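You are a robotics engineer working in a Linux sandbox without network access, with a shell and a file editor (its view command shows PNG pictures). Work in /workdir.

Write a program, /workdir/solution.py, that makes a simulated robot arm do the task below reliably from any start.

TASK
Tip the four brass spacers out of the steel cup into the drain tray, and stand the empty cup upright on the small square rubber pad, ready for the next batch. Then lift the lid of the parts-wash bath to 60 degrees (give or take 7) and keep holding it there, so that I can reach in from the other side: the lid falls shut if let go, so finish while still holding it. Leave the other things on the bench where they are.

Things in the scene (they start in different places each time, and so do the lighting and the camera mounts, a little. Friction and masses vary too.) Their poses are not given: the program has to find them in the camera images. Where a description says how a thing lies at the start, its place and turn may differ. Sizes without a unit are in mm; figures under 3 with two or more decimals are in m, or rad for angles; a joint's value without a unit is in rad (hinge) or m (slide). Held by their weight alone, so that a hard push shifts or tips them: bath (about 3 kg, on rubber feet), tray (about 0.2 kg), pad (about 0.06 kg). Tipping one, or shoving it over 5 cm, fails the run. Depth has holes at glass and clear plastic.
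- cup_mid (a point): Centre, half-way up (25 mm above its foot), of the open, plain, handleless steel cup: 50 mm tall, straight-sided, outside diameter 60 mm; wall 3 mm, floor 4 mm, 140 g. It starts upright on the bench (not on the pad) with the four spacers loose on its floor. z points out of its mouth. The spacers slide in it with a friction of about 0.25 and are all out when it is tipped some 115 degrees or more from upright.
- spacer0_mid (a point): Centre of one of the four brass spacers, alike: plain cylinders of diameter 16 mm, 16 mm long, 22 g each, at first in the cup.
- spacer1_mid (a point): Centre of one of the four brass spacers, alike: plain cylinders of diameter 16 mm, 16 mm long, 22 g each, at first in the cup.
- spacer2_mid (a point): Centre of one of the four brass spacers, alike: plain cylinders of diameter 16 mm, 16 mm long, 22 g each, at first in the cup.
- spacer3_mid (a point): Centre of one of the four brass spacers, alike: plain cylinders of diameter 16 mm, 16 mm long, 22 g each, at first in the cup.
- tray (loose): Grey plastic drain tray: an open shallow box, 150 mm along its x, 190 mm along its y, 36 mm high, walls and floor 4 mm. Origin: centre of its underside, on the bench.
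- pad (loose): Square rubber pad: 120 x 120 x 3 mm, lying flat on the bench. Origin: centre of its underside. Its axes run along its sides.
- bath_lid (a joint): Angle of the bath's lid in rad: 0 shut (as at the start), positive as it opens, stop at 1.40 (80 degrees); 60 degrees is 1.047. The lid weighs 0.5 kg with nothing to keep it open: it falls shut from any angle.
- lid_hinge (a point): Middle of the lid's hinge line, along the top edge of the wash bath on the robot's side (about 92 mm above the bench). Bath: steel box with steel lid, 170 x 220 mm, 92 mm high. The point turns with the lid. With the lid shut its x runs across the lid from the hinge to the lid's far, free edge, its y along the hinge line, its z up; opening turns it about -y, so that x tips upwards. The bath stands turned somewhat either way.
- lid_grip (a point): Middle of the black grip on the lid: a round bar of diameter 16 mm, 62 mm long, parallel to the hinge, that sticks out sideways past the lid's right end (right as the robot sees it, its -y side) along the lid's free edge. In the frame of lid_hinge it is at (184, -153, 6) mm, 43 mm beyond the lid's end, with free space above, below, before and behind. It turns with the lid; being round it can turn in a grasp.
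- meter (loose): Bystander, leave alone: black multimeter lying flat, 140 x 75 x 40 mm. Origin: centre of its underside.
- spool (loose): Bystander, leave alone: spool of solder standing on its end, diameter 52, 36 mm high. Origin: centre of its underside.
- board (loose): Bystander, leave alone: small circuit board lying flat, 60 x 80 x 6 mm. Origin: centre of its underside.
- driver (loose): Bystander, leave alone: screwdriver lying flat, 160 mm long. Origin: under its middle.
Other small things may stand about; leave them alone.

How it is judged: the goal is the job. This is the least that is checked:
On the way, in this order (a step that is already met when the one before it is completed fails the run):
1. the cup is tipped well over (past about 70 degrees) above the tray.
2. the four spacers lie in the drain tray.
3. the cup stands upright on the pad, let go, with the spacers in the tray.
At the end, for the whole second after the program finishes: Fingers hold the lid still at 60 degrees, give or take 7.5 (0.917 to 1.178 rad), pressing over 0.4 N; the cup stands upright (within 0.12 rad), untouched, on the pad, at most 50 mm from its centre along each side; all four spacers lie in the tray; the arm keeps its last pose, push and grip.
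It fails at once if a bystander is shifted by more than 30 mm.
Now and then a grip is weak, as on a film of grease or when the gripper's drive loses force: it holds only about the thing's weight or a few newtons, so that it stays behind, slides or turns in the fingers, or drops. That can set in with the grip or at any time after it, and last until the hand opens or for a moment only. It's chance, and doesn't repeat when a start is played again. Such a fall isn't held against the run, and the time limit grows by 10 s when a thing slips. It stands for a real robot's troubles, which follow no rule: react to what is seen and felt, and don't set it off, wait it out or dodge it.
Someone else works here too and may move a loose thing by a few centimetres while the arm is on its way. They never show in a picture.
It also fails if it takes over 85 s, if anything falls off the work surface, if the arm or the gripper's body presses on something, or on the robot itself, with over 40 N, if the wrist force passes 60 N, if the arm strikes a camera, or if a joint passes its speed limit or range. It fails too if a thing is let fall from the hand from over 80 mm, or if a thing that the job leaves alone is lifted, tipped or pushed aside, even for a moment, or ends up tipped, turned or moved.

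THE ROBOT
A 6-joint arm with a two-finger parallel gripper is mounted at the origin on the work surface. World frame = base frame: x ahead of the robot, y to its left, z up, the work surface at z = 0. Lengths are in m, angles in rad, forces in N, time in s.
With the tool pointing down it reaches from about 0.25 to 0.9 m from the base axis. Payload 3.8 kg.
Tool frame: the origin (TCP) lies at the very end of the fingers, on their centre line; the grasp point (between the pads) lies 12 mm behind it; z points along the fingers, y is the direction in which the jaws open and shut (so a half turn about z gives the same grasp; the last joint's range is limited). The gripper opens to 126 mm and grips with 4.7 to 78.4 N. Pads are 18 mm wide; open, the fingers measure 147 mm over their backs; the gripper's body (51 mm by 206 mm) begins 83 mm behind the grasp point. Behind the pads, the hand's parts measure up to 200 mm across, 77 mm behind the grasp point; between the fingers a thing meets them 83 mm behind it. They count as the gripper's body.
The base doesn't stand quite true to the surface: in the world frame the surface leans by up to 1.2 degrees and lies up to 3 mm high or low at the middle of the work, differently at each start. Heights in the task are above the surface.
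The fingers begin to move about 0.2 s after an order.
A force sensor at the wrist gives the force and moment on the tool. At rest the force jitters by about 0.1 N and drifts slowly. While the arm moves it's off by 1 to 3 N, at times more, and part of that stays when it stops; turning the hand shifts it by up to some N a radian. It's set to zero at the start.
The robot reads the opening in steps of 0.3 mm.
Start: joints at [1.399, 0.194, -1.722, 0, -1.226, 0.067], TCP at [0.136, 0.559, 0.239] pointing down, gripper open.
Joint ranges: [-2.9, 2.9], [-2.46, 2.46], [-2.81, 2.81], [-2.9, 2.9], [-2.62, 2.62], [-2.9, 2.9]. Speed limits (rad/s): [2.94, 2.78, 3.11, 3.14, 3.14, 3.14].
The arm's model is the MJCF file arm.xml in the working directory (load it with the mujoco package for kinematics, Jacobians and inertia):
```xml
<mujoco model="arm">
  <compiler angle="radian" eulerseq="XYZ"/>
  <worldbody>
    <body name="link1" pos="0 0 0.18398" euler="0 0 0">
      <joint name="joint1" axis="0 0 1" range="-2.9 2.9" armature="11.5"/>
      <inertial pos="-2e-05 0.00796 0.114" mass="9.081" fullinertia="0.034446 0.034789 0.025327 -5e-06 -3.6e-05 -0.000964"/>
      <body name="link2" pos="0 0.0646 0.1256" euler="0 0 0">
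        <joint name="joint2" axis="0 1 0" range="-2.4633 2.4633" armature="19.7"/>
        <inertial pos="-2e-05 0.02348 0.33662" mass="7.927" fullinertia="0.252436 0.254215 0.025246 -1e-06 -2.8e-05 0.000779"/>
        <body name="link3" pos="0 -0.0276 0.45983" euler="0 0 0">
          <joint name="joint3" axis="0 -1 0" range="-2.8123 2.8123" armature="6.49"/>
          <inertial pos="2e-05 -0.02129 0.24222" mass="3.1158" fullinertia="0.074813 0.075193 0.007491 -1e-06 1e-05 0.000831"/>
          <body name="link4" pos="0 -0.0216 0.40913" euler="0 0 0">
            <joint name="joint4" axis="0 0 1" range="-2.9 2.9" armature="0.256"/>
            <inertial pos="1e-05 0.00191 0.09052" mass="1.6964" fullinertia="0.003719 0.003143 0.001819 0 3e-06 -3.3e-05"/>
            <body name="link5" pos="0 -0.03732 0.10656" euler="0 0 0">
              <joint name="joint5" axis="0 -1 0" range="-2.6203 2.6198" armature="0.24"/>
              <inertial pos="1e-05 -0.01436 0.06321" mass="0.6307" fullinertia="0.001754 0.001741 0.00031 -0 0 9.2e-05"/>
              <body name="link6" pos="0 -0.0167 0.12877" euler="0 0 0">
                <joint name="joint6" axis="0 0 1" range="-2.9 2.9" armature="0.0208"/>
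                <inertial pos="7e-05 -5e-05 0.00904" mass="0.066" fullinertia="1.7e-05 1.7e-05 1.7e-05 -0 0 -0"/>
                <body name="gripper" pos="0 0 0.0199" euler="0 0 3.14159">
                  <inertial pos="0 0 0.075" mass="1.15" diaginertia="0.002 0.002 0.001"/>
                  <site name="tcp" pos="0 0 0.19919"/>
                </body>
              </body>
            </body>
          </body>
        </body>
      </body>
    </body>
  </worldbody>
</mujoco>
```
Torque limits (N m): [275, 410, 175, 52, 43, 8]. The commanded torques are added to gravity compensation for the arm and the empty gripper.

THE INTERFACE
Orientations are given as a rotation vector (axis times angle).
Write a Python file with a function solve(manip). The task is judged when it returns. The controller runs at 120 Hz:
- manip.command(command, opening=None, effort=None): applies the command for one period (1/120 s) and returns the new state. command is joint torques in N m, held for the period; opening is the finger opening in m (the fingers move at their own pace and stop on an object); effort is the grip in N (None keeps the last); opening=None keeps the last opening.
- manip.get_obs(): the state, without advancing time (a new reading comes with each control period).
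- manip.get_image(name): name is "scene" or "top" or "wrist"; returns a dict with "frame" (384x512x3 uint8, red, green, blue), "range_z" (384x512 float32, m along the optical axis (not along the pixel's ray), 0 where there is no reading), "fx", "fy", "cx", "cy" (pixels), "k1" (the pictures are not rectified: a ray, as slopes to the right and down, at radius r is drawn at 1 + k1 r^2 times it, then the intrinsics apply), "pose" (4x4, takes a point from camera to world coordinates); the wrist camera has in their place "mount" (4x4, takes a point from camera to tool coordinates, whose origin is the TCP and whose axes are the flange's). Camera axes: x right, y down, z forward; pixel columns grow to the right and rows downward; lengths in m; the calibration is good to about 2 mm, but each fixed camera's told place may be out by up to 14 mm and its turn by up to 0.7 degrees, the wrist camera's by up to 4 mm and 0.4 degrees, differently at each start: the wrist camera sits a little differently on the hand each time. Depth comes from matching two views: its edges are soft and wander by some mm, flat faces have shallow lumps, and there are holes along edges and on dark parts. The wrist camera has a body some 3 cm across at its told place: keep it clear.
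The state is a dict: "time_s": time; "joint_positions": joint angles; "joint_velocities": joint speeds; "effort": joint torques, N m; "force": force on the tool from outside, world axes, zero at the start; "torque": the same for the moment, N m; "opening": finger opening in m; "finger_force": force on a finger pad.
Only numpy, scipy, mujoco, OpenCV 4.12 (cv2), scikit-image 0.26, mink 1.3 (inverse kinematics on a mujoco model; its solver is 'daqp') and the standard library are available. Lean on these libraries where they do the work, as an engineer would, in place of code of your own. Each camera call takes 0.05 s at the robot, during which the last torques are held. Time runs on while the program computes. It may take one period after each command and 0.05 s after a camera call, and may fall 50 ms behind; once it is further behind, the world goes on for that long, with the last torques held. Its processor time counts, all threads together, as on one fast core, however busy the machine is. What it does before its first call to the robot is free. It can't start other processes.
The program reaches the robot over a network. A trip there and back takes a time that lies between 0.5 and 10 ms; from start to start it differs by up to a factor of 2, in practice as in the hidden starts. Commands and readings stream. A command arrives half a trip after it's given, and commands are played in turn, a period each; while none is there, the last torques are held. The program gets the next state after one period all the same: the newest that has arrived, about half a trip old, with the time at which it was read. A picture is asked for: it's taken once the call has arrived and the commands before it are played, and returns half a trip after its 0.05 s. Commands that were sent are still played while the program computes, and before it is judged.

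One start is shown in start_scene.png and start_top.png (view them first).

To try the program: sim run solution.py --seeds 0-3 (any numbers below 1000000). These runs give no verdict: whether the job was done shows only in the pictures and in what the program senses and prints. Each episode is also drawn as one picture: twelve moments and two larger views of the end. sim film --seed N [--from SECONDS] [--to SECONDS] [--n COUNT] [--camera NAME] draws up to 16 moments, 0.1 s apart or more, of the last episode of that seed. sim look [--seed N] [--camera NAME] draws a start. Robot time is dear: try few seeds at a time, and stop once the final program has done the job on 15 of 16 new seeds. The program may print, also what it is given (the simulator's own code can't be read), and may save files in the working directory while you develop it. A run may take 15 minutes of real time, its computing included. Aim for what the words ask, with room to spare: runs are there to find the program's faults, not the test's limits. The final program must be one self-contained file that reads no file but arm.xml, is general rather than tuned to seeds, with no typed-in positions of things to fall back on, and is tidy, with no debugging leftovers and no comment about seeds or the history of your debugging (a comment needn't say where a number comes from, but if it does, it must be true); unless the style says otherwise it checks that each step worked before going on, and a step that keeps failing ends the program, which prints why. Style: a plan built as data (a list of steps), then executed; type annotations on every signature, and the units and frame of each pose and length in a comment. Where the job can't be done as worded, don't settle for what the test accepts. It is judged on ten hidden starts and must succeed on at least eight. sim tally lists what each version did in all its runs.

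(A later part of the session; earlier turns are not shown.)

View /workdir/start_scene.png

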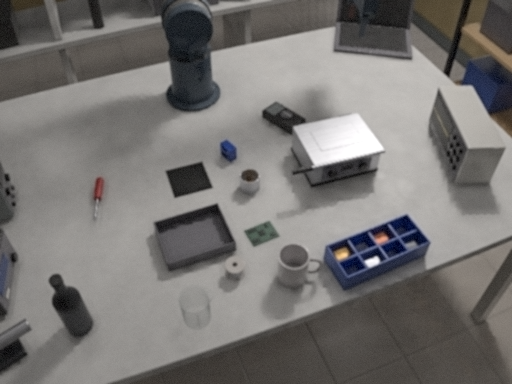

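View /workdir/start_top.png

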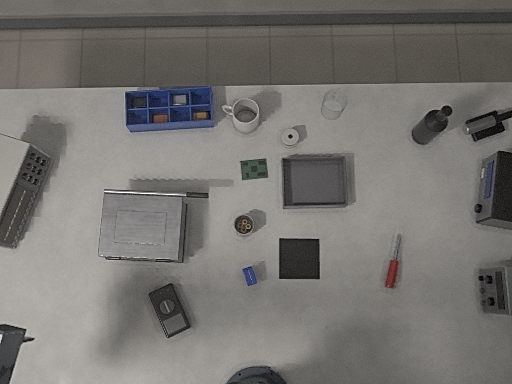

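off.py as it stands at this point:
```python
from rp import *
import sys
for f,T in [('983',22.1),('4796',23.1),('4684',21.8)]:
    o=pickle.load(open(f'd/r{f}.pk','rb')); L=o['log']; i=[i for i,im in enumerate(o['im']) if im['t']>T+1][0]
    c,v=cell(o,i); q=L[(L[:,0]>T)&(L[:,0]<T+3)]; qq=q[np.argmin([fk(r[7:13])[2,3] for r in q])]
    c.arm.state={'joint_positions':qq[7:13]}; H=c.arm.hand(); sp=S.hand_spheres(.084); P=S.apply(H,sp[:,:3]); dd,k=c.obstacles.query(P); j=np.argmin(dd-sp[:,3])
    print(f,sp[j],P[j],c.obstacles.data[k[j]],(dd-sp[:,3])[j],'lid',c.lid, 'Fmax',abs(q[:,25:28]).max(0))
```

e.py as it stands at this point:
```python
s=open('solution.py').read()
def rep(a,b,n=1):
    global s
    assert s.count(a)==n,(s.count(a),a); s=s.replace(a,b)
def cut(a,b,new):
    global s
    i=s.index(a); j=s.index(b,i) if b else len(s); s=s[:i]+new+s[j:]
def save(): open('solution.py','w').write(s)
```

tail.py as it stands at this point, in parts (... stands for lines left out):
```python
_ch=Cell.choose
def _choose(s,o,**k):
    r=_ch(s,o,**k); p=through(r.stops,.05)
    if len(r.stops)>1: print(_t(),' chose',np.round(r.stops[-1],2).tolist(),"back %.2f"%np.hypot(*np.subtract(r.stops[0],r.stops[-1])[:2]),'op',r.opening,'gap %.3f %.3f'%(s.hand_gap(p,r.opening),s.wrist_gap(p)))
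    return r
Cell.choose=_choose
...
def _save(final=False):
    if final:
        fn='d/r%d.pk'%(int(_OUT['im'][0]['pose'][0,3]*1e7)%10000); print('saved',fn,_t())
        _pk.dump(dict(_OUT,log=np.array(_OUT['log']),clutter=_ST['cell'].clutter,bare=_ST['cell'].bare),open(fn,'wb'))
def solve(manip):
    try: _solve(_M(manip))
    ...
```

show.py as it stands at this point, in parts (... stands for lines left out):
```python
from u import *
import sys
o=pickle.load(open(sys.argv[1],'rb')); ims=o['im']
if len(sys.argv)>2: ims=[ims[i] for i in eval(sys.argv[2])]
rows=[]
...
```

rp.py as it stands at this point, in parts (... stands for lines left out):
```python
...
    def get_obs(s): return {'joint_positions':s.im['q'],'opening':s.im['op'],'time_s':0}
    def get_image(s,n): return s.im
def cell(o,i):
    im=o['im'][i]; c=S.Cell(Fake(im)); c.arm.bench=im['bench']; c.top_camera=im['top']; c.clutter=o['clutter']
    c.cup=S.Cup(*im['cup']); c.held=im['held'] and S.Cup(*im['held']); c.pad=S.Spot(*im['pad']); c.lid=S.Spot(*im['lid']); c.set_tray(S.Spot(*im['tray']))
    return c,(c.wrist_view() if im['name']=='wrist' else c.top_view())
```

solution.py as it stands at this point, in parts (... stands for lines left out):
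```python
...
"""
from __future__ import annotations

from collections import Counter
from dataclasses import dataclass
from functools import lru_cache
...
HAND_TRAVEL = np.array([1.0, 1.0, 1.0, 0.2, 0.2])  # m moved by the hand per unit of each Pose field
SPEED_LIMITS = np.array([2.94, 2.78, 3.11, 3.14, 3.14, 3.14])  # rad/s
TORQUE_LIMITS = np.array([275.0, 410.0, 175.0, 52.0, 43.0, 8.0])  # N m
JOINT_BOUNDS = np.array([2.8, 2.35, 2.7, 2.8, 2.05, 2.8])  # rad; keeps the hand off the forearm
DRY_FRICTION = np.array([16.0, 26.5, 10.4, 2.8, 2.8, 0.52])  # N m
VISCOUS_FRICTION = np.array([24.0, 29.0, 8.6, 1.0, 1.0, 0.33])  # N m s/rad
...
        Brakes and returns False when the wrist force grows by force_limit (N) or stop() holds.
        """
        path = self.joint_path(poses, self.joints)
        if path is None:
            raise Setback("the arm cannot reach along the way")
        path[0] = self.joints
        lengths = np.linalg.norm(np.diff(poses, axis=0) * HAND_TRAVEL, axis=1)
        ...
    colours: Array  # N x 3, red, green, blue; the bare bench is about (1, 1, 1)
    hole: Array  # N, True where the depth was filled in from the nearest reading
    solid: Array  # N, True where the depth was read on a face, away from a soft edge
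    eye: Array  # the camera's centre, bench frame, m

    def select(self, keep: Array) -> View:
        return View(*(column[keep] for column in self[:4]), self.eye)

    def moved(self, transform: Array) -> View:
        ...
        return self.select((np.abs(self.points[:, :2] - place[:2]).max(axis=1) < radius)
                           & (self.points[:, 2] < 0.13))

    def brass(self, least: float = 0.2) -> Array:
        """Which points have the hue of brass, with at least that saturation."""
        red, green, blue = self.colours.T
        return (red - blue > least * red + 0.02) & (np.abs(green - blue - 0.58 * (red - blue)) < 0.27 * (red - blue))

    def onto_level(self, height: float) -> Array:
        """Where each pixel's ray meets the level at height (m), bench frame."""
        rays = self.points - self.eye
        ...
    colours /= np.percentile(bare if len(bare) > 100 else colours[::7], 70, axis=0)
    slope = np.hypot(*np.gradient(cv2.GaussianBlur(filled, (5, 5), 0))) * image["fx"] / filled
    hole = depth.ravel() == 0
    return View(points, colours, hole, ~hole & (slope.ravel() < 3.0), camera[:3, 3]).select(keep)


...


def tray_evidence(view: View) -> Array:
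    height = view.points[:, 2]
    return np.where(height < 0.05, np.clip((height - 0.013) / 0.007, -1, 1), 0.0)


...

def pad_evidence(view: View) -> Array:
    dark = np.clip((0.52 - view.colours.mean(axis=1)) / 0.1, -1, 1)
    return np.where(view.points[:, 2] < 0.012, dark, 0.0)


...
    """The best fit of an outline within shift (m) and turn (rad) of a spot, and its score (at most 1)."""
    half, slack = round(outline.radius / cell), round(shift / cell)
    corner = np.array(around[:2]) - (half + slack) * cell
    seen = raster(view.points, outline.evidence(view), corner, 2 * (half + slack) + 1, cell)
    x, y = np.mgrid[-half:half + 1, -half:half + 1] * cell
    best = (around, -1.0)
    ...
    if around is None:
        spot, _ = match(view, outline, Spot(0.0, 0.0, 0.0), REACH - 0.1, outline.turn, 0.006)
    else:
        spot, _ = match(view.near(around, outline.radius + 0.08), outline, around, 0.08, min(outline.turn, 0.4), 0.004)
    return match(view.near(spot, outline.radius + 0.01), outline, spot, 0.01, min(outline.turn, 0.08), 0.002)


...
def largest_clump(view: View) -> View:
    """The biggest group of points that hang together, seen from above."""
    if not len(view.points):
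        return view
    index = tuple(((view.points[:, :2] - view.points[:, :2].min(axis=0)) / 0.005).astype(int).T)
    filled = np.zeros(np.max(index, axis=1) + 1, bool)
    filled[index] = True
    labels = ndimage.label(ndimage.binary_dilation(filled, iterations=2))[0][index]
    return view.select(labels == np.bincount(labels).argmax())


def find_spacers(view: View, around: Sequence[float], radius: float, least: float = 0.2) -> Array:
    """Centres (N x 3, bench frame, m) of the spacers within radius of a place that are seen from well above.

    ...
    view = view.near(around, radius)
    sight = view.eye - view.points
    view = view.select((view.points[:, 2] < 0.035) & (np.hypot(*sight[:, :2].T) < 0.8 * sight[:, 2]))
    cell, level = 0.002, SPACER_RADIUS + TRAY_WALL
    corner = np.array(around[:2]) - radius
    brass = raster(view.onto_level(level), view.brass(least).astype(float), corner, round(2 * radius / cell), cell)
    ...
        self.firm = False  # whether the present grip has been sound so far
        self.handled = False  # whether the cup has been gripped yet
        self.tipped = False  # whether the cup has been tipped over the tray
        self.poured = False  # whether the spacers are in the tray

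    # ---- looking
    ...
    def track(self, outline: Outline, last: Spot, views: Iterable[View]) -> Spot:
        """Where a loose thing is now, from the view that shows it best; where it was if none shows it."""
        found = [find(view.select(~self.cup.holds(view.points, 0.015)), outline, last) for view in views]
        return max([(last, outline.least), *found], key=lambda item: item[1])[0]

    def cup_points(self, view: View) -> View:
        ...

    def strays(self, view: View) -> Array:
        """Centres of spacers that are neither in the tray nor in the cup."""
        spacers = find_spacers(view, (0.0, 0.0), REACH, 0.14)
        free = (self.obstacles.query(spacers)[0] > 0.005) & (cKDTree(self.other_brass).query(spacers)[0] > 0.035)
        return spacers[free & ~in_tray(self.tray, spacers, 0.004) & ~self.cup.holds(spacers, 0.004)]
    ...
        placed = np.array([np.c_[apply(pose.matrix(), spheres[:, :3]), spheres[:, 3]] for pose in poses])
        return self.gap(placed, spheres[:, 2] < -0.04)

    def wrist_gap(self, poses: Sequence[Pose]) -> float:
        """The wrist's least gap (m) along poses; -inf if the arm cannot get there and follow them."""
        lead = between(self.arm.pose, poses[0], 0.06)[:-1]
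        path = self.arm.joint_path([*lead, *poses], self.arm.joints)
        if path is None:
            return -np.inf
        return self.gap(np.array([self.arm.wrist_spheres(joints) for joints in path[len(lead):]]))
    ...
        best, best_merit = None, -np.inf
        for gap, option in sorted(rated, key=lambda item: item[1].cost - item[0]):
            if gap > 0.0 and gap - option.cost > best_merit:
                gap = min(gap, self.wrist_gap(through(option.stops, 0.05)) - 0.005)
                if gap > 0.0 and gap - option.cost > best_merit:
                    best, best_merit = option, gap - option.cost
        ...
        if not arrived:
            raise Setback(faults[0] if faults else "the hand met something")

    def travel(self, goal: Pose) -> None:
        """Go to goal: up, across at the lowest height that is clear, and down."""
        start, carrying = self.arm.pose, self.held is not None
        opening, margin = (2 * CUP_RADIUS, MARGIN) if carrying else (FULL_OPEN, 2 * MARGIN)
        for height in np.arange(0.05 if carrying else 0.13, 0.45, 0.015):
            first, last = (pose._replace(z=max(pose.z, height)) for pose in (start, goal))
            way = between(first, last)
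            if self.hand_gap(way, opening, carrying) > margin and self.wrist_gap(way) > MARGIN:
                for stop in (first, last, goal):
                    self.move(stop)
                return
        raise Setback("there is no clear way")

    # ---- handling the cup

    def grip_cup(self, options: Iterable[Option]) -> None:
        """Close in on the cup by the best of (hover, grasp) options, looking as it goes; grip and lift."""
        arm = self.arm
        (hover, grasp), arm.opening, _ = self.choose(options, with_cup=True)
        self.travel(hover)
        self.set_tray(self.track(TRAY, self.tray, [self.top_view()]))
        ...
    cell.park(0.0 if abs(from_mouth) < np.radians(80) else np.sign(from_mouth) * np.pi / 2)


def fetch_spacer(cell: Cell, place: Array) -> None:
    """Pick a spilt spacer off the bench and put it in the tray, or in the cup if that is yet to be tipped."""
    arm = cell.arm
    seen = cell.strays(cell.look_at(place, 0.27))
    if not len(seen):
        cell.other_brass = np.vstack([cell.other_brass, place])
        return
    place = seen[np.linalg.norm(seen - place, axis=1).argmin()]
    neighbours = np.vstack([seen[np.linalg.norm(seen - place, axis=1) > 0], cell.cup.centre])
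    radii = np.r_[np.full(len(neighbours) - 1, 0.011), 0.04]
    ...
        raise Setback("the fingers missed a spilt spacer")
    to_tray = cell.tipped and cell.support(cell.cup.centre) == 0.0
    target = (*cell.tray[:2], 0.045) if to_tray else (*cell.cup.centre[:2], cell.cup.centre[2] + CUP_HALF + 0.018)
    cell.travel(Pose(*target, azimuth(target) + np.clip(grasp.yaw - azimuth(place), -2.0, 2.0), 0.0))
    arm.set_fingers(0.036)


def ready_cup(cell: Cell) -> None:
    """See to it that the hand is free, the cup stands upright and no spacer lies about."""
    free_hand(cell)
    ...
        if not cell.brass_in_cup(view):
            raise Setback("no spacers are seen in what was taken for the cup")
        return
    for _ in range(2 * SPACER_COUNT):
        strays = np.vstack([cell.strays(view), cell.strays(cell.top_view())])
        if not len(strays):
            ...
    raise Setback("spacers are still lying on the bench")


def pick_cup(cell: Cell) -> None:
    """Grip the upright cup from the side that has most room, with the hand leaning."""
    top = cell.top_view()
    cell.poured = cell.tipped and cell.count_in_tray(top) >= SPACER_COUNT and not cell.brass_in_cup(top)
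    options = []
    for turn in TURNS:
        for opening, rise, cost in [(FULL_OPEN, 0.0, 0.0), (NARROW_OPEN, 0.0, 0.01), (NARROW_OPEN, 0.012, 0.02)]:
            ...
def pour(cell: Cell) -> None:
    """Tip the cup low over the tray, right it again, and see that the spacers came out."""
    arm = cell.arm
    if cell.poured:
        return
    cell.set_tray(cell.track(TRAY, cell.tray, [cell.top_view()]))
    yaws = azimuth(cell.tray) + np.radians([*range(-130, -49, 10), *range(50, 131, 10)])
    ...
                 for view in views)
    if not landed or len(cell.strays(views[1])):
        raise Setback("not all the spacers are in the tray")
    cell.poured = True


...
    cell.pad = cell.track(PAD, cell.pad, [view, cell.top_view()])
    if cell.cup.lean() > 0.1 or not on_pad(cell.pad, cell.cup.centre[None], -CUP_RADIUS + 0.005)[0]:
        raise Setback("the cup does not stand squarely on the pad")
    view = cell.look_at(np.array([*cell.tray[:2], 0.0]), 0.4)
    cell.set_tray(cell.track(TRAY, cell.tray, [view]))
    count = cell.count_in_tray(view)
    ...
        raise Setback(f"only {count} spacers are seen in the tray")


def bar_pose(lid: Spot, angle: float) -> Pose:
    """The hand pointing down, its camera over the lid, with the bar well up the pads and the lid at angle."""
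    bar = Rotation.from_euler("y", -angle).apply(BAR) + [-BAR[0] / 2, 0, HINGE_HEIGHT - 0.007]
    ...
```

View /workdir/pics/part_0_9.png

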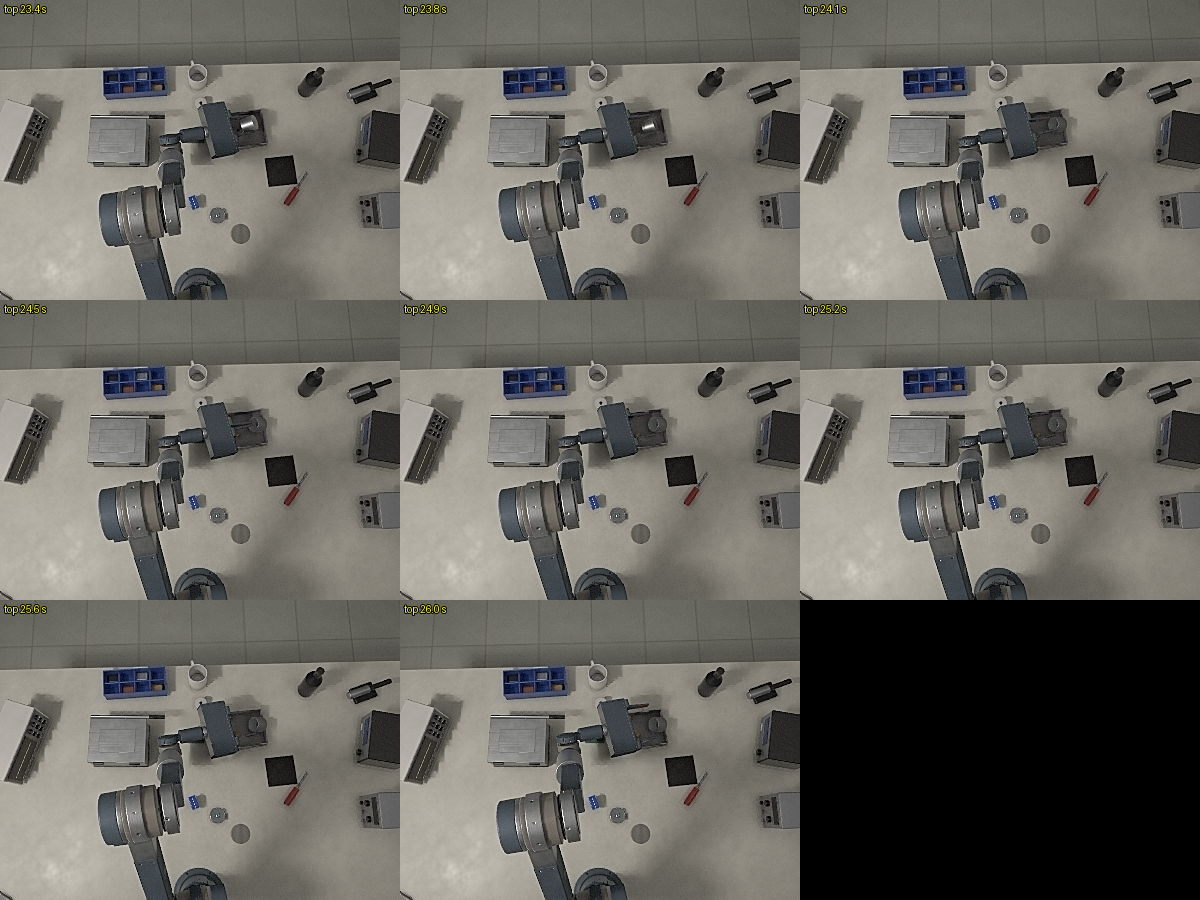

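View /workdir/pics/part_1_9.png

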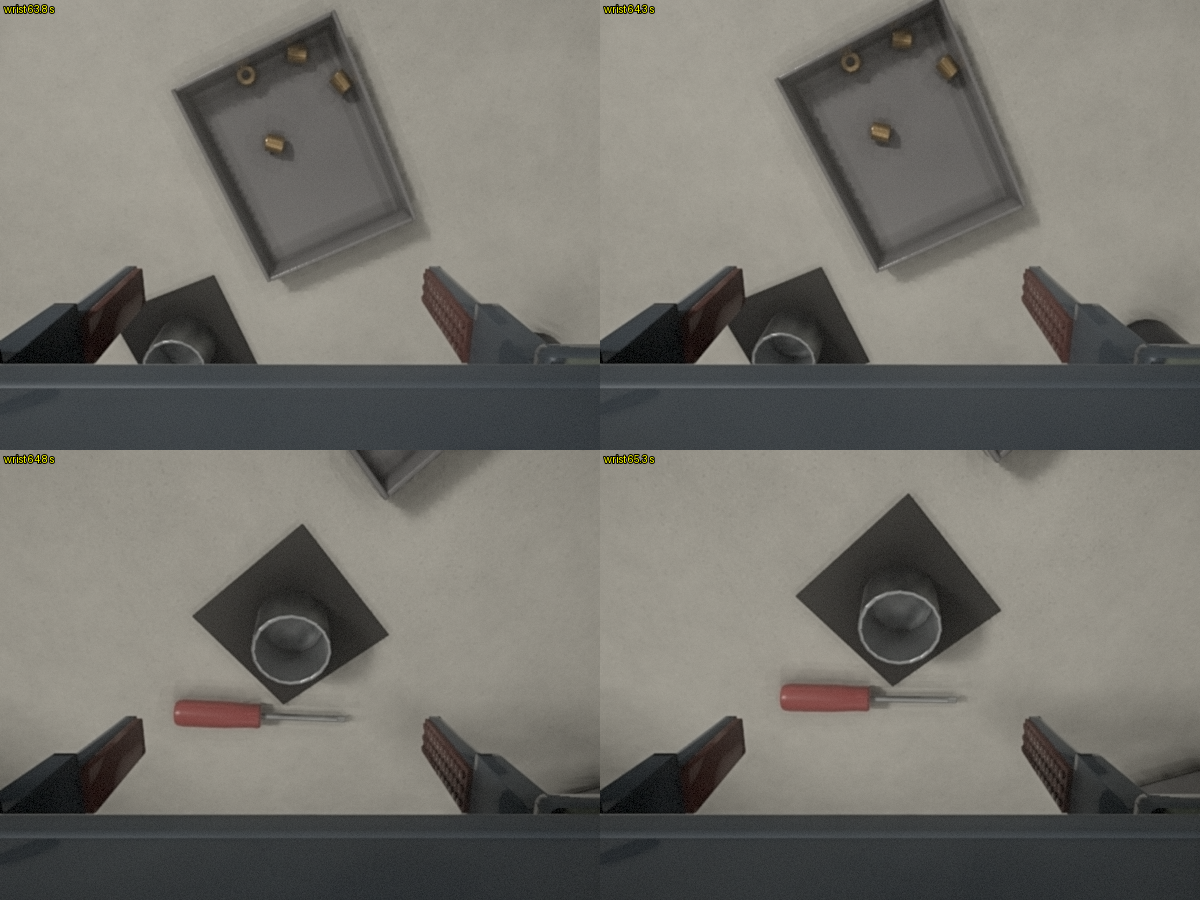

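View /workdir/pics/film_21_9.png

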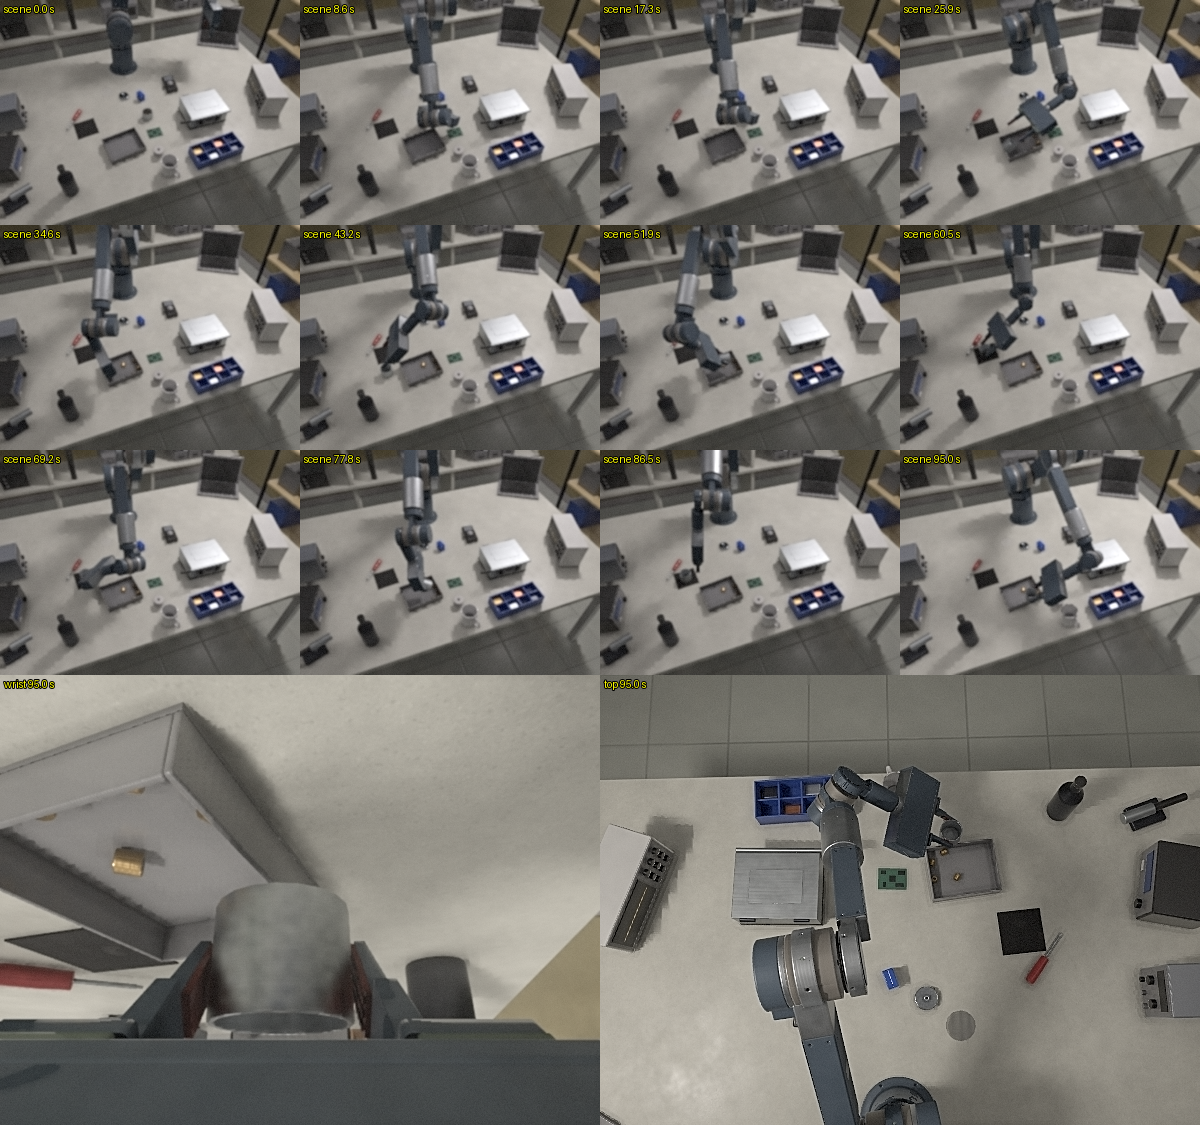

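```bash
cd /workdir; python - <<'E'
t=open('tail.py').read()
t=t.replace("_pk.dump(dict(_OUT,log=np.array(_OUT['log']),clutter=_ST['cell'].clutter,bare=_ST['cell'].bare),open(fn,'wb'))",
"ims=[dict(im,range_z=(np.minimum(im['range_z'],3)*2e4).astype(np.uint16)) for im in _OUT['im'][:62]]\n        _pk.dump(dict(im=ims,log=np.array(_OUT['log']),clutter=_ST['cell'].clutter,bare=_ST['cell'].bare,ob=_ST['cell'].other_brass),open(fn,'wb'))")
t+='''
_tr=Cell.track
def _track(s,ol,last,views):
    r=_tr(s,ol,last,views)
    if np.hypot(r.x-last.x,r.y-last.y)>.013: print(_t(),'  JUMP',ol.name,_r(last),_r(r))
    return r
Cell.track=_track
'''
open('tail.py','w').write(t)
open('u.py','a').write('''
def load(f):
    o=pickle.load(open(f,'rb'))
    for im in o['im']:
        if im['range_z'].dtype==np.uint16: im['range_z']=im['range_z'].astype(np.float32)/2e4
    return o
''')
E
sed -i "s/pickle.load(open(sys.argv\[1\],'rb'))/load(sys.argv[1])/" show.py; sed -i "s/c.clutter=o\['clutter'\]/c.clutter=o['clutter']; c.other_brass=o.get('ob',c.other_brass)/" rp.py
rm d/r1204.pk d/r7308.pk
echo "PLAN[5]=PLAN[5]._replace(tries=2); PLAN[3]=PLAN[3]; del PLAN[6:]; PLAN[5]=PLAN[5]._replace(tries=1)" >> h_c.py; cat solution.py tail.py h_c.py > dbg.py; sim run dbg.py --seeds 9 | grep -v "find \|drawn\| cup \["
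```

```text
seed 9: ran (34.68 s, 2.63 s of it while the program computed)
  peaks (forces smoothed over 0.04 s; joint_speed as a share of its limit): {'wrist_N': 6.81, 'joint_speed': 0.71}; upsets: ['tray was moved 22 mm at 11.1 s']
  printed:
      0.0 survey the bench
      4.2 ready the cup
      5.5   brass_in_cup True
      5.5 pick up the cup
      5.5  chose [0.51, 0.0, 0.03, -0.78, 0.87] back 0.00 op 0.126 gap 0.023 0.030
      9.9 pour
      9.9  chose [0.67, -0.21, 0.08, -1.33, -1.31] back 0.00 op 0.06 gap 0.030 0.030
     12.3   JUMP tray [0.664, -0.192, 0.1522] [0.644, -0.184, 0.1122]
     16.0 FORCED DROP
    16.4 s, pour: the grip went weak
     16.4 ready the cup
    16.8 s, ready the cup: the cup slipped out of the fingers
     16.8 ready the cup
     21.4  chose [0.66, -0.24, 0.03, 1.68, 0.7] back 0.00 op 0.078 gap 0.017 0.030
     27.5  chose [0.61, -0.36, 0.03, 1.82, -0.89] back 0.00 op 0.084 gap 0.022 0.030
    33.2 s, ready the cup: there is no clear way
     33.2 ready the cup
    33.2 s, ready the cup: there is no clear way
     33.2 ready the cup
    33.2 s, ready the cup: there is no clear way
     33.2 ready the cup
    33.2 s, ready the cup: there is no clear way
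     33.2 ready the cup
    33.2 s, ready the cup: there is no clear way
    giving up: 'ready the cup' failed 6 times
    saved d/r7308.pk  33.2
1 run
```

```bash
cd /workdir; cat > off.py <<'E'
from rp import *
o=load('d/r7308.pk'); L=o['log']; c,v=cell(o,len(o['im'])-1); a=c.arm; a.joints=L[-1,1:7]; a.state={'joint_positions':a.joints}; H=a.hand(); c.held=None
a.pose=S.Pose(*H[:3,3],1.82,-.89); print(a.joints,a.pose, L[:,7:13].min(0),L[:,7:13].max(0))
def tr(g):
    print(g)
    for h in (.13,.2,.3):
        f,l=(p._replace(z=max(p.z,h)) for p in (a.pose,g)); w=S.between(f,l); print(h,c.hand_gap(w,.126),c.wrist_gap(w))
    q=a.joints
    for p in w: q2=a.inverse(p,q); print(q2); q=q if q2 is None else q2
c.travel=tr
c.look_at(np.array([.61,-.36,.025]),.32,.35)
for i,im in enumerate(o['im']):
    if i>2 and im['name']=='top':
        c,v=cell(o,i); print(i,round(im['t'],1),[(x, len(S.find_spacers(v,c.tray,.13,x))) for x in(.2,.12)],S.find(v.select(~c.cup.holds(v.points,.015)),S.TRAY,c.tray))
E
python off.py;  python show.py d/r7308.pk "range(-12,0)"
```

View /workdir/m.png

```text
[-0.6977  1.208  -0.6293  0.52   -2.0356 -2.4581] Pose(x=np.float64(0.6158438203064306), y=np.float64(-0.36443877800356467), z=np.float64(0.09604520616035257), yaw=1.82, tilt=-0.89) [-0.6983  0.1329 -1.9496 -1.5574 -2.0352 -2.498 ] [ 1.3992  1.2922 -0.6161  0.5951 -0.7992  2.715 ]
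Pose(x=np.float64(0.6011369963866151), y=np.float64(-0.345622660492167), z=np.float64(0.18372220788416982), yaw=np.float64(1.561239396885565), tilt=0.35)
0.13 0.03 -inf
0.2 0.03 -inf
0.3 0.03 -inf
None
None
None
[-0.6463  0.8    -0.8171  0.3952 -1.9492 -2.3299]
[-0.6221  0.7218 -0.9162  0.33   -1.8424 -2.3182]
[-0.5939  0.649  -1.0093  0.2644 -1.7388 -2.2928]
[-0.5616  0.5818 -1.0973  0.1958 -1.6392 -2.2544]
[-0.5251  0.5207 -1.1805  0.1218 -1.5447 -2.2027]
[-0.4849  0.4664 -1.2593  0.0408 -1.4568 -2.1374]
[-0.4413  0.4194 -1.3336 -0.0489 -1.3774 -2.0583]
[-0.3952  0.3805 -1.4032 -0.1478 -1.3087 -1.9656]
[-0.3478  0.3505 -1.468  -0.2556 -1.2531 -1.8604]
[-0.3002  0.3298 -1.5273 -0.3708 -1.2128 -1.7449]
4 5.6 [(0.2, 0), (0.12, 0)] (Spot(x=np.float64(0.6639999999999999), y=np.float64(-0.19199999999999992), yaw=np.float64(0.15219973762820688)), 0.47432783246040344)
5 5.8 [(0.2, 0), (0.12, 0)] (Spot(x=np.float64(0.6639999999999999), y=np.float64(-0.19199999999999998), yaw=np.float64(0.11219973762820687)), 0.45843926072120667)
6 7.5 [(0.2, 0), (0.12, 0)] (Spot(x=np.float64(0.6679999999999999), y=np.float64(-0.18999999999999997), yaw=np.float64(0.11219973762820687)), 0.21275876462459564)
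10 9.9 [(0.2, 0), (0.12, 0)] (Spot(x=np.float64(0.6599999999999999), y=np.float64(-0.19199999999999998), yaw=np.float64(0.19219973762820686)), 0.24672271311283112)
12 12.3 [(0.2, 0), (0.12, 0)] (Spot(x=np.float64(0.6459999999999999), y=np.float64(-0.19999999999999993), yaw=np.float64(0.07219973762820686)), 0.41780343651771545)
14 14.0 [(0.2, 0), (0.12, 0)] (Spot(x=np.float64(0.6439999999999999), y=np.float64(-0.20199999999999993), yaw=np.float64(0.11219973762820687)), 0.3006891906261444)
17 20.6 [(0.2, 4), (0.12, 5)] (Spot(x=np.float64(0.6459999999999999), y=np.float64(-0.19799999999999998), yaw=np.float64(0.11219973762820687)), 0.46858736872673035)
19 24.4 [(0.2, 2), (0.12, 3)] (Spot(x=np.float64(0.6459999999999999), y=np.float64(-0.19999999999999993), yaw=np.float64(0.15219973762820688)), 0.34136736392974854)
23 27.5 [(0.2, 0), (0.12, 1)] (Spot(x=np.float64(0.6419999999999999), y=np.float64(-0.20199999999999999), yaw=np.float64(0.11219973762820687)), 0.408028781414032)
```

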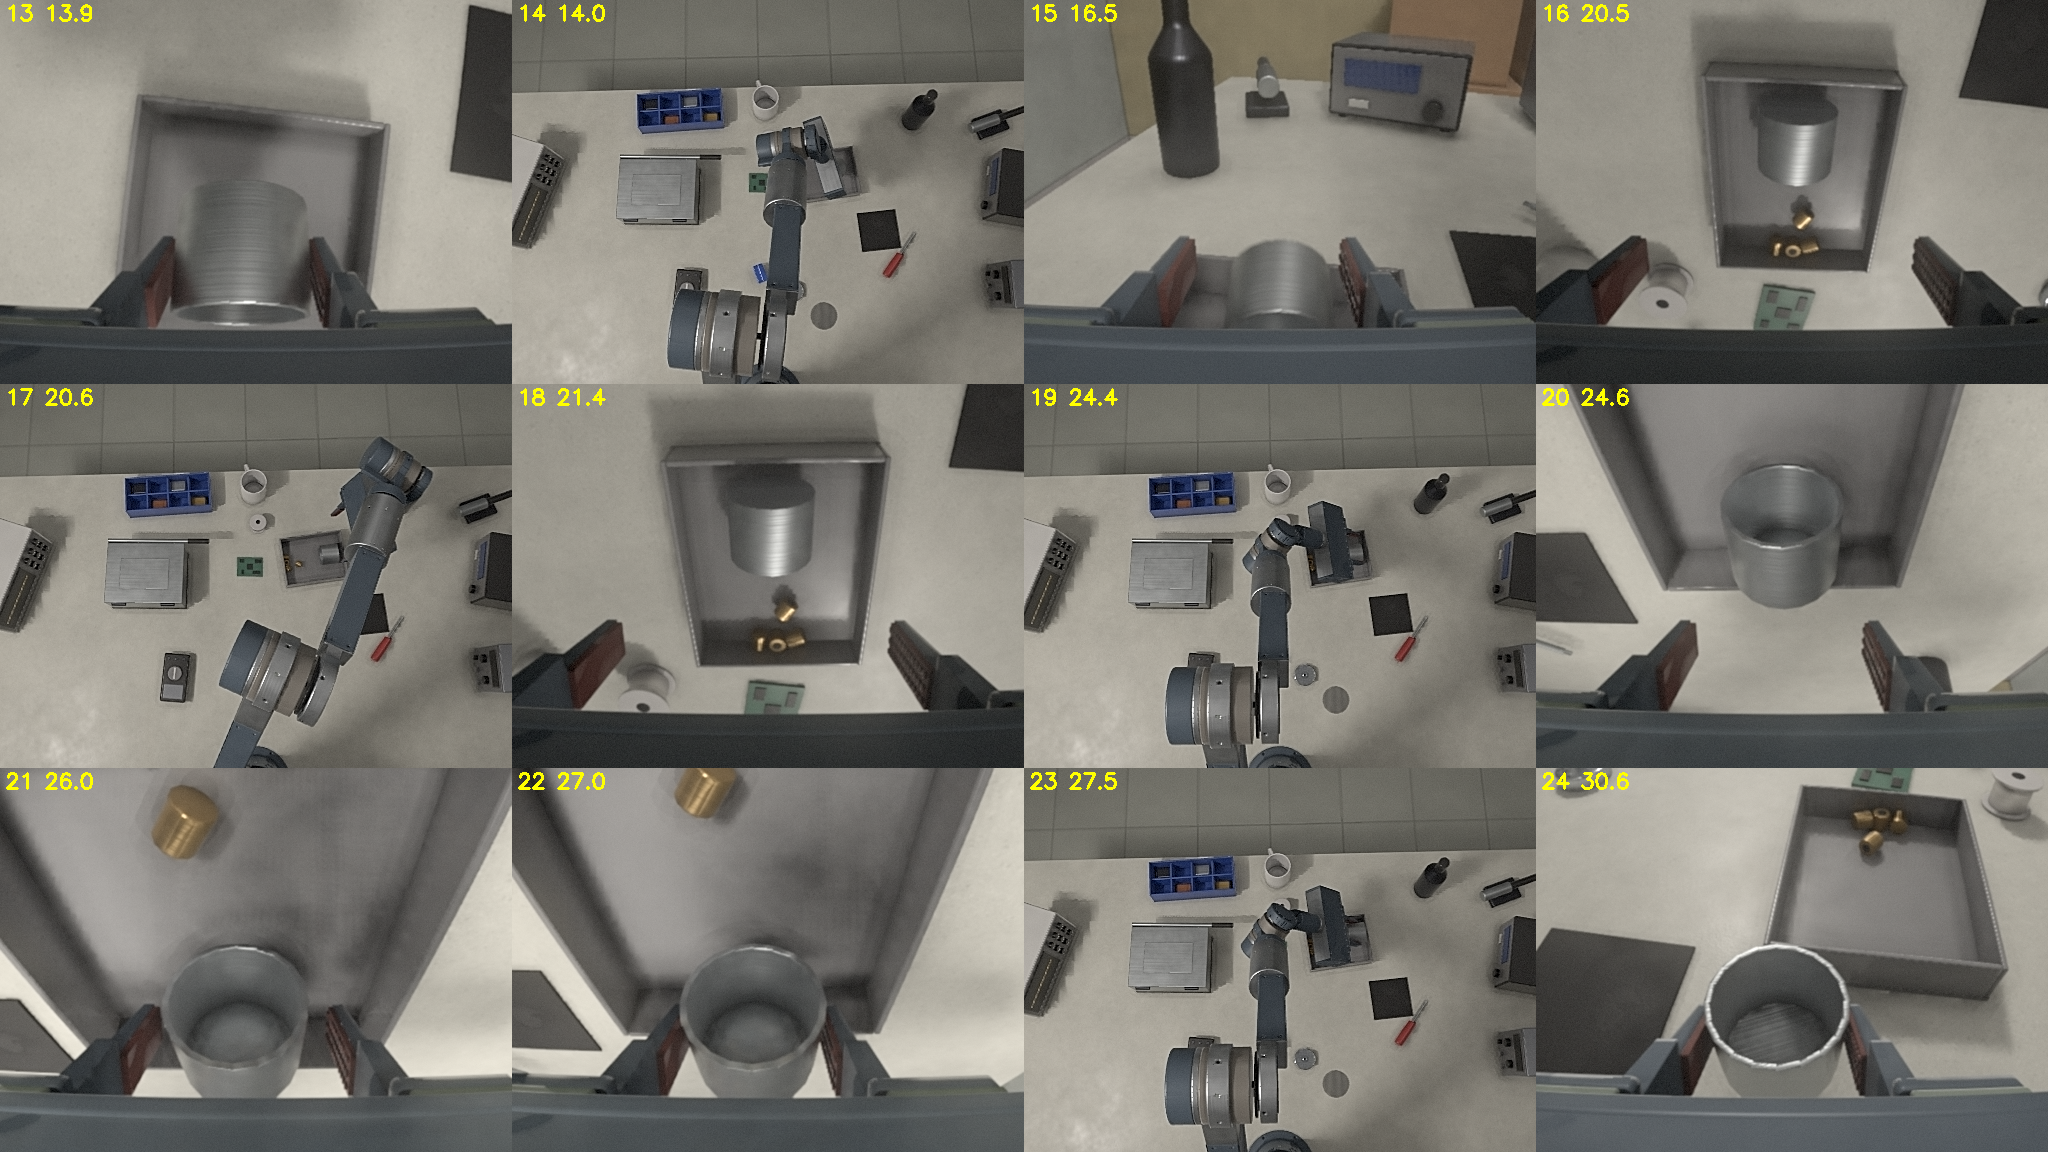

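```bash
cd /workdir; python - <<'E'
import cv2,numpy as np
I=cv2.imread('pics/part_1_9.png')[:450,:600]; c=cv2.GaussianBlur(I[...,::-1].astype(np.float32),(3,3),0); w=np.percentile(c[:250,430:].reshape(-1,3),70,axis=0); c/=w; print(w)
for x,y in [(297,54),(240,75),(341,81),(274,143)]:
    p=c[y-4:y+5,x-4:x+5].reshape(-1,3); r,g,b=p.T; print(p.mean(0),np.percentile((r-b)/r,[10,50,90]),np.percentile((g-b)/(r-b),[10,50,90]))
E
cat > off.py <<'E'
from rp import *
import glob
rows=[]
for f in glob.glob('d/r*'):
  o=load(f)
  for i,im in enumerate(o['im']):
    if i>2 and im['name']=='wrist' and not im['held']:
        c,v=cell(o,i)
        if np.hypot(*(v.eye[:2]-c.tray[:2]))<.08 and v.eye[2]>.37:
            mm=cv2.minMaxLoc; L=[]
            def spy(a): r=mm(a); L.append(round(r[1],2)); return r
            cv2.minMaxLoc=spy; S.find_spacers(v,c.tray,.13); cv2.minMaxLoc=mm
            k=v.brass(.2)&S.in_tray(c.tray,v.points); r,g,b=v.colours[k].T; print(f,i,L,np.percentile(r,[10,50,90]),np.percentile((g-b)/(r-b),[5,50,95]),np.percentile(v.points[k,2],[50,95]))
E
python off.py
```

```text
[151.875  148.4375 138.5   ]
[0.6262918  0.5404288  0.42220995] [0.30988038 0.32550579 0.34177223] [0.5719496  0.58005267 0.58618462]
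[0.49894324 0.45742944 0.4092905 ] [0.11468546 0.18697356 0.21043095] [0.49251354 0.53328264 0.56825697]
[0.7250572 0.6278414 0.4886348] [0.31063402 0.32553571 0.33954516] [0.57812494 0.59059346 0.59717047]
[0.861896   0.74643797 0.5789211 ] [0.30403912 0.32682183 0.35535905] [0.58513254 0.59309763 0.59643292]
d/r9992.pk 24 [0.94, 0.92, 0.91, 0.89, 0.04] [0.4766 0.667  1.2153] [0.5016 0.5731 0.6032] [0.018  0.0234]
d/r3032.pk 34 [0.91, 0.9, 0.89, 0.89, 0.01] [0.3698 0.6024 1.0246] [0.6236 0.6381 0.6746] [0.0174 0.0202]
```

```bash
cd /workdir; python - <<'E'
from e import *
import re
cut("    def brass(self","    def onto_level",'''    def brass(self) -> Array:
        """Which points have the colour of brass."""
        red, green, blue = self.colours.T
        return (red - blue > 0.11 * red + 0.02) & (np.abs(green - blue - 0.58 * (red - blue)) < 0.23 * (red - blue))

    def from_above(self) -> Array:
        """Which points are seen from within about 35 degrees of the vertical."""
        sight = self.eye - self.points
        return np.hypot(*sight[:, :2].T) < 0.7 * sight[:, 2]

''')
s2=s
import e
e.s=re.sub(r"brass\((0\.1\d|least)\)","brass()",e.s)
cut("def find_spacers","    cell, level = 0.002",'''def find_spacers(view: View, around: Sequence[float], radius: float) -> Array:
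    """Centres (N x 3, bench frame, m) of the spacers within radius (m) of a place that are seen from above."""
    view = view.near(around, radius)
    view = view.select((view.points[:, 2] < 0.035) & view.from_above())
''')
rep("REACH, 0.14)","REACH)")
rep("    eye: Array  # the camera's centre, bench frame, m\n","    by_tall: Array  # N, True on and beside anything taller than the cup, where soft edges mislead\n    eye: Array  # the camera's centre, bench frame, m\n")
rep("self[:4]), self.eye","self[:-1]), self.eye")
rep("    return View(points, colours, hole, ~hole & (slope.ravel() < 3.0), camera[:3, 3]).select(keep)",
"    by_tall = cv2.dilate((points[:, 2] > 0.065).astype(np.uint8).reshape(depth.shape), np.ones((9, 9))).ravel() > 0\n    return View(points, colours, hole, ~hole & (slope.ravel() < 3.0), by_tall, camera[:3, 3]).select(keep)")
rep('''    height = view.points[:, 2]
    return np.where(height < 0.05, np.clip((height - 0.013) / 0.007, -1, 1), 0.0)''','''    telling = ~view.by_tall & (view.points[:, 2] < 0.05) & (view.solid | view.from_above())
    return np.where(telling, np.clip((view.points[:, 2] - 0.013) / 0.007, -1, 1), 0.0)''')
rep("np.where(view.points[:, 2] < 0.012, dark, 0.0)","np.where(~view.by_tall & (view.points[:, 2] < 0.012), dark, 0.0)")
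rep("outline.radius + 0.08), outline, around, 0.08, min(outline.turn, 0.4), 0.004)","outline.radius + 0.06), outline, around, 0.056, 0.25, 0.004)")
rep("0.01, min(outline.turn, 0.08), 0.002)","0.01, 0.08, 0.002)")
rep("    seen = raster(view.points, outline.evidence(view), corner,","    evidence = outline.evidence(view)\n    seen = raster(view.points[evidence != 0], evidence[evidence != 0], corner,")
rep("        return max([(last, outline.least), *found], key=lambda item: item[1])[0]","        return max([(last, outline.least), *found], key=lambda item: item[1] - 2.0 * math.dist(item[0][:2], last[:2]))[0]")
rep("from collections","import math\nfrom collections")
# joint slack
rep("JOINT_BOUNDS = np.array([2.8, 2.35, 2.7, 2.8, 2.05, 2.8])  # rad; keeps the hand off the forearm","JOINT_BOUNDS = np.array([2.85, 2.4, 2.75, 2.85, 2.15, 2.86])  # rad; joint 5's keeps the hand off the forearm\nJOINT_SLACK = np.array([0.1, 0.1, 0.1, 0.15, 0.22, 0.08])  # kept in hand when a pose is chosen, rad")
rep('''    def wrist_gap(self, poses: Sequence[Pose]) -> float:
        """The wrist's least gap (m) along poses; -inf if the arm cannot get there and follow them."""''','''    def wrist_gap(self, poses: Sequence[Pose], slack: Array | float = 0.0) -> float:
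        """The wrist's least gap (m) along poses; -inf unless the arm can follow them with slack (rad) to spare."""''')
rep("        if path is None:\n            return -np.inf","        if path is None or np.any(np.abs(path[len(lead):]) > JOINT_BOUNDS - slack):\n            return -np.inf")
rep("self.wrist_gap(through(option.stops, 0.05)) - 0.005","self.wrist_gap(through(option.stops, 0.05), JOINT_SLACK) - 0.005")
cut("    def travel","    # ---- handling",'''    def travel(self, goal: Pose) -> None:
        """Go to goal: up, across at the lowest height that is clear, and down.

        An empty hand that cannot go straight across points down on the way.
        """
        start, carrying = self.arm.pose, self.held is not None
        opening, margin = (2 * CUP_RADIUS, MARGIN) if carrying else (FULL_OPEN, 2 * MARGIN)
        for detour in (False,) if carrying else (False, True):
            for height in np.arange(0.05 if carrying else 0.13, 0.35, 0.015):
                first, last = (pose._replace(z=max(pose.z, height)) for pose in (start, goal))
                stops = [first, first._replace(tilt=0.0), last._replace(tilt=0.0), last] if detour else [first, last]
                way = through(stops, 0.025)
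                if self.hand_gap(way, opening, carrying) > margin and self.wrist_gap(way) > MARGIN:
                    for stop in (*stops, goal):
                        self.move(stop)
                    return
        raise Setback("there is no clear way")

''')
rep('''    top = cell.top_view()
    cell.poured = cell.tipped and cell.count_in_tray(top) >= SPACER_COUNT and not cell.brass_in_cup(top)
''','')
cut("    for _ in range(2 * SPACER_COUNT):","def pick_cup",'''    cell.empty = not any(cell.brass_in_cup(seen) for seen in (view, cell.top_view()))
    for _ in range(2 * SPACER_COUNT):
        strays = np.vstack([cell.strays(view), cell.strays(cell.top_view())])
        if not len(strays):
            return
        view = fetch_spacer(cell, strays[0])
    raise Setback("spacers are still lying on the bench")


''')
rep("self.poured = False  # whether the spacers are in the tray","self.empty = False  # whether the cup is empty")
rep("    if cell.poured:\n","    if cell.tipped and cell.empty:\n")
rep("    cell.poured = True","    cell.empty = True")
rep("def fetch_spacer(cell: Cell, place: Array) -> None:","def fetch_spacer(cell: Cell, place: Array) -> View:")
rep('''or in the cup if that is yet to be tipped."""
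    arm = cell.arm
    seen = cell.strays(cell.look_at(place, 0.27))''','''or in the cup if that is yet to be tipped.

    Returns the wrist view of the place, less that spacer.
    """
    arm = cell.arm
    view = cell.look_at(place, 0.27)
    seen = cell.strays(view)''')
rep("place])\n        return\n","place])\n        return view\n")
rep("-2.0, 2.0), 0.0))\n    arm.set_fingers(0.036)\n","-2.0, 2.0), 0.0))\n    arm.set_fingers(0.036)\n    cell.empty = cell.empty and to_tray\n    return view.select(np.linalg.norm(view.points[:, :2] - place[:2], axis=1) > 0.014)\n")
cut("    view = cell.look_at(np.array([*cell.tray[:2], 0.0]), 0.4)","def bar_pose",'''    for distance in (0.4, 0.32):
        view = cell.look_at(np.array([*cell.tray[:2], 0.0]), distance)
        cell.set_tray(cell.track(TRAY, cell.tray, [view]))
        if (count := cell.count_in_tray(view)) >= SPACER_COUNT:
            return
    cell.tipped = False  # whatever is missing is to be poured again
    raise Setback(f"only {count} spacers are seen in the tray")


''')
save()
E
sed -i 's/s.wrist_gap(p)/s.wrist_gap(p)/' tail.py
cat > off.py <<'E'
from rp import *
import glob
for f in glob.glob('d/r*'):
  o=load(f); print(f,o['im'][-1]['tray'][:2],o['im'][-1]['pad'][:2])
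  for i,im in enumerate(o['im']):
    if i>2:
        c,v=cell(o,i); w=v.select(~c.cup.holds(v.points,.015)); r=[]
        for ol,l in((S.TRAY,c.tray),(S.PAD,c.pad)):
            s,sc=S.find(w,ol,l); r+=['%s (%.3f %.3f) %.2f'%(ol.name,s.x,s.y,sc) if sc>.15 else ' '*24]
        print(i,im['name'][0],'%.1f'%im['t'],*r,c.count_in_tray(v),int(c.brass_in_cup(v)),len(c.strays(v)))
E
python off.py
```

```text
d/r7308.pk (np.float64(0.6459999999999999), np.float64(-0.19999999999999993)) (np.float64(0.46799999999999986), np.float64(-0.3540000000000001))
3 w 5.5 tray (0.664 -0.188) 0.16                          0 1 0
4 t 5.6 tray (0.664 -0.190) 0.47 pad (0.468 -0.354) 0.93 0 1 0
5 t 5.8 tray (0.664 -0.192) 0.45 pad (0.468 -0.354) 0.94 0 1 0
6 t 7.5 tray (0.664 -0.190) 0.21 pad (0.468 -0.354) 0.94 0 1 0
7 w 7.6                                                   0 1 0
8 w 8.7                                                   0 0 0
9 w 9.9                                                   0 0 0
10 t 9.9 tray (0.662 -0.192) 0.23 pad (0.468 -0.354) 0.93 0 1 2
11 w 12.3 tray (0.648 -0.194) 0.33                          0 0 0
12 t 12.3 tray (0.646 -0.200) 0.34 pad (0.480 -0.370) 0.18 0 1 0
13 w 13.9 tray (0.646 -0.196) 0.44 pad (0.476 -0.344) 0.36 0 0 0
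14 t 14.0 tray (0.644 -0.202) 0.26 pad (0.468 -0.354) 0.93 0 0 0
15 w 16.5                          pad (0.476 -0.350) 0.39 0 0 0
16 w 20.5 tray (0.646 -0.192) 0.66 pad (0.474 -0.346) 0.37 0 0 0
17 t 20.6 tray (0.646 -0.198) 0.45 pad (0.470 -0.356) 0.38 5 0 0
18 w 21.4 tray (0.646 -0.192) 0.63 pad (0.474 -0.346) 0.25 0 0 0
19 t 24.4 tray (0.646 -0.200) 0.33 pad (0.468 -0.354) 0.94 3 0 0
20 w 24.6 tray (0.656 -0.244) 0.29 pad (0.478 -0.346) 0.50 0 0 0
21 w 26.0                                                   1 0 0
22 w 27.0 tray (0.654 -0.224) 0.20 pad (0.478 -0.344) 0.23 1 0 0
23 t 27.5 tray (0.644 -0.202) 0.27 pad (0.468 -0.354) 0.93 1 0 0
24 w 30.6 tray (0.648 -0.194) 0.46 pad (0.474 -0.346) 0.56 0 0 0
d/r9992.pk (np.float64(0.5940000000000001), np.float64(-0.30599999999999994)) (np.float64(0.57), np.float64(-0.11199999999999999))
3 w 5.7 tray (0.592 -0.304) 0.18 pad (0.570 -0.110) 0.64 0 1 1
4 t 5.7                          pad (0.566 -0.112) 0.58 0 0 2
5 t 5.9                          pad (0.566 -0.110) 0.59 0 0 2
6 t 7.5 tray (0.592 -0.312) 0.28 pad (0.568 -0.112) 0.43 0 1 1
7 w 7.6                          pad (0.570 -0.128) 0.19 0 1 0
8 w 8.7                                                   0 0 0
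9 w 9.8                          pad (0.562 -0.110) 0.18 0 0 0
10 t 9.9 tray (0.592 -0.314) 0.27 pad (0.568 -0.112) 0.38 0 1 4
11 w 12.3 tray (0.590 -0.312) 0.37                          0 0 0
12 t 12.4 tray (0.592 -0.314) 0.40 pad (0.564 -0.118) 0.42 0 1 2
13 w 13.9 tray (0.594 -0.306) 0.48 pad (0.570 -0.116) 0.58 0 0 0
14 t 13.9 tray (0.594 -0.306) 0.28 pad (0.568 -0.112) 0.95 0 0 2
15 w 17.1                          pad (0.572 -0.110) 0.60 0 0 0
16 w 19.0 tray (0.590 -0.312) 0.37                          0 0 0
17 t 19.1 tray (0.594 -0.312) 0.41 pad (0.564 -0.118) 0.47 5 0 1
18 t 19.2 tray (0.592 -0.314) 0.42 pad (0.564 -0.118) 0.47 4 0 2
19 w 21.3 tray (0.592 -0.310) 0.23 pad (0.570 -0.114) 0.81 0 0 0
20 t 21.3 tray (0.592 -0.312) 0.63 pad (0.566 -0.114) 0.47 4 0 0
21 w 25.1 tray (0.590 -0.314) 0.39 pad (0.570 -0.112) 0.73 0 0 0
22 t 25.2 tray (0.594 -0.312) 0.55 pad (0.566 -0.114) 0.41 5 0 2
23 t 25.5 tray (0.594 -0.312) 0.58 pad (0.566 -0.114) 0.42 5 0 2
24 w 26.7 tray (0.594 -0.306) 0.76 pad (0.570 -0.112) 0.65 4 0 0
25 w 28.8                          pad (0.562 -0.062) 0.23 0 0 2
26 w 36.0                          pad (0.572 -0.116) 0.33 0 0 2
27 w 42.3                          pad (0.570 -0.116) 0.58 0 0 1
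28 w 43.1                          pad (0.570 -0.116) 0.60 0 0 1
d/r3032.pk (np.float64(0.6020000000000001), np.float64(-0.32799999999999996)) (np.float64(0.566), np.float64(-0.014000000000000012))
3 w 5.9                          pad (0.564 -0.012) 0.54 0 1 0
4 t 6.0 tray (0.612 -0.330) 0.29 pad (0.568 -0.012) 0.77 0 0 0
5 t 6.2 tray (0.608 -0.330) 0.28 pad (0.568 -0.012) 0.79 0 0 0
6 t 8.1 tray (0.610 -0.330) 0.39 pad (0.568 -0.014) 0.97 0 1 0
7 w 8.2                          pad (0.568 -0.014) 0.85 0 1 0
8 w 9.3                                                   0 0 0
9 w 10.5                          pad (0.564 -0.014) 0.20 0 0 0
10 t 10.5 tray (0.610 -0.330) 0.41 pad (0.568 -0.014) 0.97 0 0 1
11 w 12.3 tray (0.606 -0.328) 0.35 pad (0.568 -0.016) 0.62 0 0 0
12 w 14.9 tray (0.606 -0.324) 0.67                          6 1 0
13 t 15.0 tray (0.610 -0.332) 0.41 pad (0.568 -0.014) 0.96 5 1 0
14 t 15.3 tray (0.610 -0.330) 0.43 pad (0.568 -0.014) 0.94 0 1 0
15 t 15.4 tray (0.612 -0.330) 0.40 pad (0.568 -0.014) 0.96 0 1 0
16 t 17.8 tray (0.610 -0.332) 0.39 pad (0.570 -0.012) 0.26 0 1 0
17 w 17.9 tray (0.604 -0.324) 0.39                          0 1 0
18 w 19.0                                                   0 0 0
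19 w 20.2 tray (0.600 -0.324) 0.21                          0 0 0
20 t 20.3 tray (0.608 -0.328) 0.37 pad (0.570 -0.006) 0.19 2 1 0
21 w 21.7 tray (0.602 -0.328) 0.38                          0 0 0
22 t 21.8 tray (0.610 -0.330) 0.34 pad (0.568 -0.016) 0.21 0 1 0
23 w 23.3 tray (0.604 -0.324) 0.49                          0 0 0
24 t 23.4 tray (0.612 -0.332) 0.29 pad (0.568 -0.014) 0.97 0 0 0
25 w 26.5                          pad (0.566 -0.014) 0.96 0 0 0
26 w 28.5 tray (0.602 -0.326) 0.37                          0 0 0
27 t 28.6 tray (0.610 -0.328) 0.35 pad (0.552 -0.016) 0.24 4 0 0
28 t 28.7 tray (0.610 -0.330) 0.43 pad (0.566 -0.016) 0.22 4 0 0
29 w 30.9                          pad (0.566 -0.012) 0.80 0 0 0
30 t 30.9 tray (0.612 -0.328) 0.53 pad (0.566 -0.014) 0.49 4 0 0
31 w 35.0                          pad (0.566 -0.014) 0.75 0 0 0
32 t 35.0 tray (0.612 -0.330) 0.60 pad (0.568 -0.014) 0.52 4 0 0
33 t 35.3 tray (0.610 -0.330) 0.56 pad (0.568 -0.014) 0.52 4 0 0
34 w 36.8 tray (0.602 -0.328) 0.77                          4 0 0
35 w 39.4                                                   0 0 0
36 w 45.7                                                   0 0 1
37 w 46.4                                                   0 0 1
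```

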